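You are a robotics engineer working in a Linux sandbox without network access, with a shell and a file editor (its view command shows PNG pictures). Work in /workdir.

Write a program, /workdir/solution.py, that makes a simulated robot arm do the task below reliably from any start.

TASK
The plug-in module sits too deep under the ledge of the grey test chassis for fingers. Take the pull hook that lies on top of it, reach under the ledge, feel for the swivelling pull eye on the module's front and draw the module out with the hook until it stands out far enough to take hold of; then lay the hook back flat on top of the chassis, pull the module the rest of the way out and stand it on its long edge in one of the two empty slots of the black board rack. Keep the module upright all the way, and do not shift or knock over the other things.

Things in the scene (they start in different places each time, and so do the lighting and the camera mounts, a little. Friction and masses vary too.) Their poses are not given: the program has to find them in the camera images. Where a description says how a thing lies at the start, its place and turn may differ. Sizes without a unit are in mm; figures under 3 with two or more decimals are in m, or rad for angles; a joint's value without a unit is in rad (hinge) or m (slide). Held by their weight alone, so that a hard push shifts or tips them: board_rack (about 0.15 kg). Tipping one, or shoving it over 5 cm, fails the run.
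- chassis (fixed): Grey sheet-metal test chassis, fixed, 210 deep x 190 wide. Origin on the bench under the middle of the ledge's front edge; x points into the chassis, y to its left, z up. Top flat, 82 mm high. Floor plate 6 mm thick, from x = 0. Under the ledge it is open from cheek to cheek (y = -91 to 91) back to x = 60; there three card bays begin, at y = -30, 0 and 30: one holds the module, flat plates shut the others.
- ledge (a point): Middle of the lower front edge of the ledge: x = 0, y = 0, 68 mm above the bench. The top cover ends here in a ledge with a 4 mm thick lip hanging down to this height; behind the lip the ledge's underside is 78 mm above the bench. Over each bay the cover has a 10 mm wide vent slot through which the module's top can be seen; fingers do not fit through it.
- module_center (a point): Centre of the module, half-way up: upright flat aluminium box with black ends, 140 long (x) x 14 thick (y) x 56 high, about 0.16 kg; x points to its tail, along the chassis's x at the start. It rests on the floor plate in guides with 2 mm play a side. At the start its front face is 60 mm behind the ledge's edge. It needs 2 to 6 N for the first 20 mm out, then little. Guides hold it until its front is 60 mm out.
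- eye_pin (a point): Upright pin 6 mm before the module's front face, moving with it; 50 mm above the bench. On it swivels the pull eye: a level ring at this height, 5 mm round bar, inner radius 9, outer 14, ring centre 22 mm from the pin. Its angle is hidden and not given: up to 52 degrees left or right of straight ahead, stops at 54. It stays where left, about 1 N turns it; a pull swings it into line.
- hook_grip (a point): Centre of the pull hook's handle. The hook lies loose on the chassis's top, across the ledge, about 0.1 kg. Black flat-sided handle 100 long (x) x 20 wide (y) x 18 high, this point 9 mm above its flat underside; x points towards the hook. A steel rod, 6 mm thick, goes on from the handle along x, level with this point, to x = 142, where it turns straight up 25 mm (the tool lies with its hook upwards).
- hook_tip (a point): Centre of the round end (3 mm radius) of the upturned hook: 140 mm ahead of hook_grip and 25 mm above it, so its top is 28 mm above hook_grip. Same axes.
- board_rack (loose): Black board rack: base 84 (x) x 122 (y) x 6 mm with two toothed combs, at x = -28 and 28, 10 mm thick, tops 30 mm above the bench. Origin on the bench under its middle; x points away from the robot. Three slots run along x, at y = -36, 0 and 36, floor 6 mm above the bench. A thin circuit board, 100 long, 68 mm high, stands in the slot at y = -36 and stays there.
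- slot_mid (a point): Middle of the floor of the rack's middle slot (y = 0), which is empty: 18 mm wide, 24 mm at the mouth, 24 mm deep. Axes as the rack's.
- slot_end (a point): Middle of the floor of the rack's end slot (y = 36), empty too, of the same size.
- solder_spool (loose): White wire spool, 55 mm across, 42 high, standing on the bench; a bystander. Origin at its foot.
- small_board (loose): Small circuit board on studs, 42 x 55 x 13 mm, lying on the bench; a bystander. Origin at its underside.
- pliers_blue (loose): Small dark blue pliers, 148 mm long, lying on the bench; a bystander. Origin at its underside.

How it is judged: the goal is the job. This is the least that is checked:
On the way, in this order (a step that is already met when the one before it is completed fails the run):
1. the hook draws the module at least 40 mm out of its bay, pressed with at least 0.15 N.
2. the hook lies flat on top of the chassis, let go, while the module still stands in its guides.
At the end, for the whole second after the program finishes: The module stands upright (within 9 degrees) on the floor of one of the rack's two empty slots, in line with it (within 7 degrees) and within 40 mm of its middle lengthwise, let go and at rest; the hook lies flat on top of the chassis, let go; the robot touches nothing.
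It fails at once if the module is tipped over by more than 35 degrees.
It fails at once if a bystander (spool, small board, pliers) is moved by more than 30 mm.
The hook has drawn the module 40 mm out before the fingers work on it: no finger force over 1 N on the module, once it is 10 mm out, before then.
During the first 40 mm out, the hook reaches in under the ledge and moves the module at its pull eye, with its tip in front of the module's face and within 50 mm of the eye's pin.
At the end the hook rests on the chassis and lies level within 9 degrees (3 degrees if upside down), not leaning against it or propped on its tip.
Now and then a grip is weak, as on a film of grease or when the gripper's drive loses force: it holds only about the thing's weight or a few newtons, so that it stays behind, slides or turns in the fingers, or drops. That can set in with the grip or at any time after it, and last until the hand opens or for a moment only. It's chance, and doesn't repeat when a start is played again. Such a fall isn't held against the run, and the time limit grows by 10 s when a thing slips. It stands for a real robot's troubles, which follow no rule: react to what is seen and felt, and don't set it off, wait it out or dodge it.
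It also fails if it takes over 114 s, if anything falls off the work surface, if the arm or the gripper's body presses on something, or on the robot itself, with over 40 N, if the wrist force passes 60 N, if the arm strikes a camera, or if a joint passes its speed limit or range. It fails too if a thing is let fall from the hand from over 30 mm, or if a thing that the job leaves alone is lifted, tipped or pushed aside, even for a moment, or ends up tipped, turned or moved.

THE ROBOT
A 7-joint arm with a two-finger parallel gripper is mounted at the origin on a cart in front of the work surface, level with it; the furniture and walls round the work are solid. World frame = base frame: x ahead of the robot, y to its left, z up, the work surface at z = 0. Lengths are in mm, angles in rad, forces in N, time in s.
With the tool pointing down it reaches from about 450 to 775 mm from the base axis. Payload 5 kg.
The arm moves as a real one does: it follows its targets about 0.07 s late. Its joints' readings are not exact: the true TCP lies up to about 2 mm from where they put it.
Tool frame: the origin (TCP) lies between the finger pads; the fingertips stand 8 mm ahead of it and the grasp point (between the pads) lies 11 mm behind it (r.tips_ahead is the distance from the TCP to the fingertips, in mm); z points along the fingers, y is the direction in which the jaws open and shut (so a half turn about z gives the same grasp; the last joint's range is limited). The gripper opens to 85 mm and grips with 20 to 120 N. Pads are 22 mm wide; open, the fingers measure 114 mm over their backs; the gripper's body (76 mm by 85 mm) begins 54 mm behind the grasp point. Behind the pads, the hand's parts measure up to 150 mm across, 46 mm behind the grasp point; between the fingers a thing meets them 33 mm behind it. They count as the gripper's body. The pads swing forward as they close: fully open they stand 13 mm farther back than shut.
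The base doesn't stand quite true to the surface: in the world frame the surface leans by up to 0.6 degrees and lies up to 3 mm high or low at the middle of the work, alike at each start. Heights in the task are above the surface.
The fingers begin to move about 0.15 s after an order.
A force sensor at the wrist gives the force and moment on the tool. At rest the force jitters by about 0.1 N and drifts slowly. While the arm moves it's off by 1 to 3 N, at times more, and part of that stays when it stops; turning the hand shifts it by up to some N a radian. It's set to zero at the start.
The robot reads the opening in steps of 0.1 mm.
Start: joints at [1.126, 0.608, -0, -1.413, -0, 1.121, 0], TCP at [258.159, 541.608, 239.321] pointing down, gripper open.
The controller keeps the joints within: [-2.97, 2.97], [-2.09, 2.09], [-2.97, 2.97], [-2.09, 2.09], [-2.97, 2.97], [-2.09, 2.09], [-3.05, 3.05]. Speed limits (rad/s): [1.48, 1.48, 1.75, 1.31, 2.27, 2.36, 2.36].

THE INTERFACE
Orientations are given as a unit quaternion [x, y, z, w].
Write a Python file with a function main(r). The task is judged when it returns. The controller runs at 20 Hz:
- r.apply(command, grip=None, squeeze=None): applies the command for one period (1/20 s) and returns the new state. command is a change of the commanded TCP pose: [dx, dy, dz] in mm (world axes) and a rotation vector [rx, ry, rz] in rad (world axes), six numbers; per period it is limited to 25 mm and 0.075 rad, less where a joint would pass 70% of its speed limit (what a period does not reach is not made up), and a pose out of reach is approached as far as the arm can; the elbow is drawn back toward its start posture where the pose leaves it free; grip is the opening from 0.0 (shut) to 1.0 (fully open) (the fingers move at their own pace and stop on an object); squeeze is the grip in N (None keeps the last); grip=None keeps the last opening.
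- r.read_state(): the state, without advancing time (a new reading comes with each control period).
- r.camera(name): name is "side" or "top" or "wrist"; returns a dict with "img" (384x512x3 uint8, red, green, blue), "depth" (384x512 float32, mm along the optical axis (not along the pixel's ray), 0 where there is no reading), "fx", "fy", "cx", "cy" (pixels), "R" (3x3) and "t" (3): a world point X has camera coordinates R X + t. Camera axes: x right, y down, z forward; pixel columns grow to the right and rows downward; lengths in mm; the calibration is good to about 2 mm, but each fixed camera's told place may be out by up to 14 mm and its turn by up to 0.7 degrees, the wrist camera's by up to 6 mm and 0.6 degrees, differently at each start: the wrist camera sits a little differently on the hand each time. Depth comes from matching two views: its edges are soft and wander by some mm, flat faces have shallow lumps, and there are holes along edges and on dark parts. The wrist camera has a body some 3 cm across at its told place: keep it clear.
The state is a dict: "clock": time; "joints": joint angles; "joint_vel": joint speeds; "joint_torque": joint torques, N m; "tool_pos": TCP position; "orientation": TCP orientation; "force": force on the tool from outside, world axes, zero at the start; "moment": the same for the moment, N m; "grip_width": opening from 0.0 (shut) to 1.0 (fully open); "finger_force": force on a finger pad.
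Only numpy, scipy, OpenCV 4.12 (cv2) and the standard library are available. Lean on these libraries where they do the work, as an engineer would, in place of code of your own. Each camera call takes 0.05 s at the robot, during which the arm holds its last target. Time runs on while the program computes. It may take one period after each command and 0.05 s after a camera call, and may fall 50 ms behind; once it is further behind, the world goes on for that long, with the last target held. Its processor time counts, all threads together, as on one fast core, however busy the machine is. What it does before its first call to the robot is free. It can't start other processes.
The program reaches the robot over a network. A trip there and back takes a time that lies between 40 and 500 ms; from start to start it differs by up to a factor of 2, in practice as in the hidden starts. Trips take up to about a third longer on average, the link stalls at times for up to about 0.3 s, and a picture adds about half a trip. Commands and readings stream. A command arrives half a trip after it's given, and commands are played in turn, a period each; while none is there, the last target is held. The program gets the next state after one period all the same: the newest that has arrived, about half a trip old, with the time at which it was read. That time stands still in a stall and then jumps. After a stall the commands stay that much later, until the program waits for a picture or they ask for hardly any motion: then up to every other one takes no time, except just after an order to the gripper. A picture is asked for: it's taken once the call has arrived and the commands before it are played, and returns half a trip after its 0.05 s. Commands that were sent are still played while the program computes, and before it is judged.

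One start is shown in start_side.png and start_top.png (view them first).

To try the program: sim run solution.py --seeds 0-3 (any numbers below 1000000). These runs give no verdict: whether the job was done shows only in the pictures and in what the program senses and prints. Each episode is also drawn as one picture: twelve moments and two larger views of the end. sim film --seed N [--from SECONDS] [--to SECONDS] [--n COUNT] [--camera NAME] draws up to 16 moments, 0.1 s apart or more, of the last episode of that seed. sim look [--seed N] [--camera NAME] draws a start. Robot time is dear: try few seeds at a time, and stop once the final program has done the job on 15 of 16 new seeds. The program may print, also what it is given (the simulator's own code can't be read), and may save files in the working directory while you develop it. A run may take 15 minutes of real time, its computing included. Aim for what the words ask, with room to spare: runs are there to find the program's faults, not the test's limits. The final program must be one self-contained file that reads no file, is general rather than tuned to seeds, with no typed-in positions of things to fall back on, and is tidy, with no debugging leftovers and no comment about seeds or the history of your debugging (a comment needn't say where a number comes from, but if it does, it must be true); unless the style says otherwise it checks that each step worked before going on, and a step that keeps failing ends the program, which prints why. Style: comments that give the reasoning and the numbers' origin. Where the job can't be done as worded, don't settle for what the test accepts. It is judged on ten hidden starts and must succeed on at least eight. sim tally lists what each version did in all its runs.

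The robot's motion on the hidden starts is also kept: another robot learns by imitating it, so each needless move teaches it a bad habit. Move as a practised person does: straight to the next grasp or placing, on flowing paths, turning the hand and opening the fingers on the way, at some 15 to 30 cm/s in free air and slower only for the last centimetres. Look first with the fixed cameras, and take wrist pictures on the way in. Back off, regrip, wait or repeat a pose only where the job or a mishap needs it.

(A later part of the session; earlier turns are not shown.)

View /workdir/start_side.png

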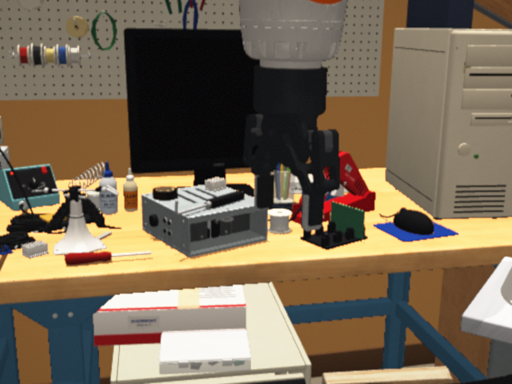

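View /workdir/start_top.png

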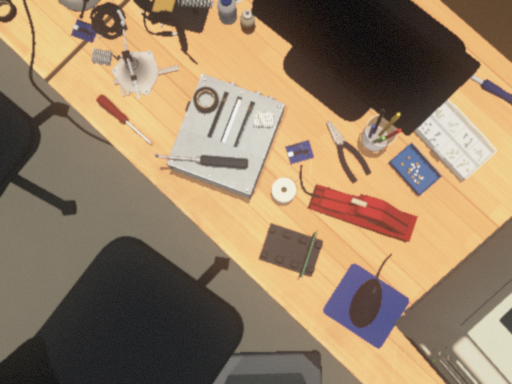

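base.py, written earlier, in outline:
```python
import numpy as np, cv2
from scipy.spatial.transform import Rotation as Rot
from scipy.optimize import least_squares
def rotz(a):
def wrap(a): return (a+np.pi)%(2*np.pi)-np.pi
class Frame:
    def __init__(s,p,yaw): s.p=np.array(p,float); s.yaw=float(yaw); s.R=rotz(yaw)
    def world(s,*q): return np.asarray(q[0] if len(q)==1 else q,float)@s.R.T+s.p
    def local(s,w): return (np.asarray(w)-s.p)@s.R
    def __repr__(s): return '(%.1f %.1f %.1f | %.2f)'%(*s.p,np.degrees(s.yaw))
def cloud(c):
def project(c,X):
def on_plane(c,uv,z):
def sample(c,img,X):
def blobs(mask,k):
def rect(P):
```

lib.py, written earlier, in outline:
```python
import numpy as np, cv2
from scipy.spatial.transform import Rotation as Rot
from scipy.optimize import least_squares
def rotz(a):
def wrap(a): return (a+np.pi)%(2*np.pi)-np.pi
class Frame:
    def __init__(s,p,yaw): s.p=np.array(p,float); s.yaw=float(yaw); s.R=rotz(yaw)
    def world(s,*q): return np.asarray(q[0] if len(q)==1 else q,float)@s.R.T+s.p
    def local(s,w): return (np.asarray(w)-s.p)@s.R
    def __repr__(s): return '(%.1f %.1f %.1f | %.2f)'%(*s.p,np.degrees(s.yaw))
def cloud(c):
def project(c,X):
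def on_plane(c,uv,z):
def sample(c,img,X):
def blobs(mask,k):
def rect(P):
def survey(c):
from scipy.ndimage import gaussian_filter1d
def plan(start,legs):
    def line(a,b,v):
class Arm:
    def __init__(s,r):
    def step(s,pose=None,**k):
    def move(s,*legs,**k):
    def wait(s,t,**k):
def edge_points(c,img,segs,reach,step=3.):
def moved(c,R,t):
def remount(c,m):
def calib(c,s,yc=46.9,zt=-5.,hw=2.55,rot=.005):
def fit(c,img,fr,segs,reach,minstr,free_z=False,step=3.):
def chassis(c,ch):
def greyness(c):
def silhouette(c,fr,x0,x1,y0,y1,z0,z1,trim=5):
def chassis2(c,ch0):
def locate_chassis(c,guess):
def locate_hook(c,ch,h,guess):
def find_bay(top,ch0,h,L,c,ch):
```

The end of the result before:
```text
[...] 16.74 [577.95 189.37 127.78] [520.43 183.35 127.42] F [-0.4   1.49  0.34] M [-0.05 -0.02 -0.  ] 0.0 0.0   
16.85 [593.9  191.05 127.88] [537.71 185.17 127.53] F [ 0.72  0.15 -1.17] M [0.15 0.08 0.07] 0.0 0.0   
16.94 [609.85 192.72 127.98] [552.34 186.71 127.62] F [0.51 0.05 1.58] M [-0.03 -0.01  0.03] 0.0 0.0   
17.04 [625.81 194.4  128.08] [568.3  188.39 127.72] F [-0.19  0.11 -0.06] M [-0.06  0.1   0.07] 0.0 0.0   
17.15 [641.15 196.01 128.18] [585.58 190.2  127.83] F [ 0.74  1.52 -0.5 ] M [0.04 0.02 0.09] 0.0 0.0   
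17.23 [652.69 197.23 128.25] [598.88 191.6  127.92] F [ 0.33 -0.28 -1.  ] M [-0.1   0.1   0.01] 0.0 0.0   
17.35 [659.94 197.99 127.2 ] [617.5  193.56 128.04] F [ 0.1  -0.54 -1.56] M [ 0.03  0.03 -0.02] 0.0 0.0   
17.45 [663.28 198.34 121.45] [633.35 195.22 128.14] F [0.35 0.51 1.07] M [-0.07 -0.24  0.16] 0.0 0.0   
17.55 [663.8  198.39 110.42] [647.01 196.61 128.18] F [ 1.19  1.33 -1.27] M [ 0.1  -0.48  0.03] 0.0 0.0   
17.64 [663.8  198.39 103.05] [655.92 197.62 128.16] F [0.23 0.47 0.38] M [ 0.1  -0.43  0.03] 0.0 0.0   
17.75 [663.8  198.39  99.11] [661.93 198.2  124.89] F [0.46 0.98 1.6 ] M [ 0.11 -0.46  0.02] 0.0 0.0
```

```bash
cd /workdir; cat base.py mot.py per.py nom.py | grep -v '^from base' > lib.py; cat > t5.py <<'E'
from lib import *
import pickle
np.set_printoptions(precision=1,suppress=True,linewidth=190)
D=pickle.load(open('data/r_140527.pkl','rb')); P=[p[2] for p in D['pics']]; m=calib(P[1],D['s0'])[0]
s=D['s0']; R0=Rot.from_quat(s['orientation']).as_matrix(); mt=moved(P[1],R0,s['tool_pos'])
ims=[]
for i in (3,5):
    c=remount(dict(P[i],R=mt['R'],t=mt['t']),m); W=cloud(c)
    print([round(float(np.nanmedian(W[(abs(W[...,0]-x)<2)&(abs(W[...,1])<1.5)&(abs(W[...,2])<30)][:,2])),1) for x in range(-10,100,4)])
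    X=np.arange(10,40,1.); print(sample(c,c['img'].max(2).astype('f4'),np.stack([X,0*X,0*X-3.5],-1)[None]))
    ims.append(cv2.applyColorMap(np.clip(np.nan_to_num(20-W[...,2])*6,0,255).astype('u1'),cv2.COLORMAP_TURBO))
ch=Frame((606,120,2.3),np.radians(-23.03)); c=remount(P[7],m); L=ch.local(cloud(c))
im=cv2.applyColorMap(np.clip(np.nan_to_num(L[...,2]-40)*8,0,255).astype('u1'),cv2.COLORMAP_TURBO); ims+=[im,cv2.addWeighted(im,.3,c['img'][...,::-1],.9,0)]
cv2.imwrite('a.png',np.vstack([np.hstack(ims[:2]),np.hstack(ims[2:])]))
for x in range(-70,0,4):
    k=(abs(L[...,0]-x)<2)&(abs(L[...,1]+30)<15)&(L[...,2]>45)&(L[...,2]<70); print(x,np.percentile(L[k][:,1],[3,50,97]),np.percentile(L[k][:,2],[10,50,90]))
E
python3 t5.py 2>/dev/null
```

View /workdir/a.png

```text
[-6.5, -6.2, -6.4, -6.4, -6.7, -6.5, -6.4, -6.3, -4.1, -3.9, -3.7, -0.6, -0.4, -0.4, -0.6, -0.4, -0.8, -0.8, -0.8, -0.9, -0.8, -0.7, -0.7, -0.9, -0.9, -0.9, -1.0, -1.0]
[[ 22.5  21.5  20.1  20.4  22.5  21.5  21.3  17.9  22.5  18.8  20.3  18.9 100.9 122.5 125.3 126.2 125.9 127.8 128.7 124.6 123.4 130.1 117.8 120.6 128.6 129.  129.4 128.7 128.8 128.9]]
[-6.4, -6.3, -6.4, -6.5, -6.4, -6.4, -6.4, -6.3, -4.1, -3.9, -3.6, -0.6, -0.6, -0.6, -0.6, -0.5, -0.7, -0.6, -0.9, -0.8, -0.7, -0.8, -0.9, -0.7, -0.9, -1.0, -0.9, -1.0]
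[[ 32.   33.4  29.6  29.6  33.2  32.8  34.   32.6  33.3  31.5  33.5  35.7 144.2 174.5 176.4 175.2 175.9 179.  179.8 177.3 176.2 180.  166.4 175.2 181.7 181.1 181.1 183.1 181.6 181.6]]
-70 [-42.9 -31.5 -23.4] [48.1 52.1 53.3]
-66 [-38.5 -33.1 -27.9] [51.4 52.9 53.4]
-62 [-39.3 -35.  -31.3] [52.2 55.1 58. ]
-58 [-38.4 -35.  -30.9] [57.4 59.1 60.7]
-54 [-41.7 -34.4 -30.6] [56.1 58.8 60.2]
-50 [-41.9 -34.3 -28.8] [55.5 61.5 62.7]
-46 [-40.8 -34.7 -28.9] [60.7 62.3 63. ]
-42 [-40.1 -34.1 -27.8] [60.6 62.  62.9]
-38 [-40.5 -33.6 -27.3] [60.1 62.1 62.9]
-34 [-40.5 -33.5 -26.9] [60.9 62.3 63. ]
-30 [-40.5 -34.  -26.7] [59.4 62.1 62.8]
-26 [-39.6 -33.4 -26.7] [60.7 62.2 63. ]
-22 [-40.2 -33.3 -26.3] [59.2 62.1 62.9]
-18 [-39.  -32.8 -26.1] [60.5 62.  62.9]
-14 [-38.6 -32.2 -26.3] [59.8 62.1 62.8]
-10 [-38.3 -32.2 -25.6] [60.2 62.1 63. ]
-6 [-38.8 -32.4 -25.8] [61.8 63.4 67.8]
-2 [-44.1 -44.1 -44.1] [68.4 68.4 68.4]
```

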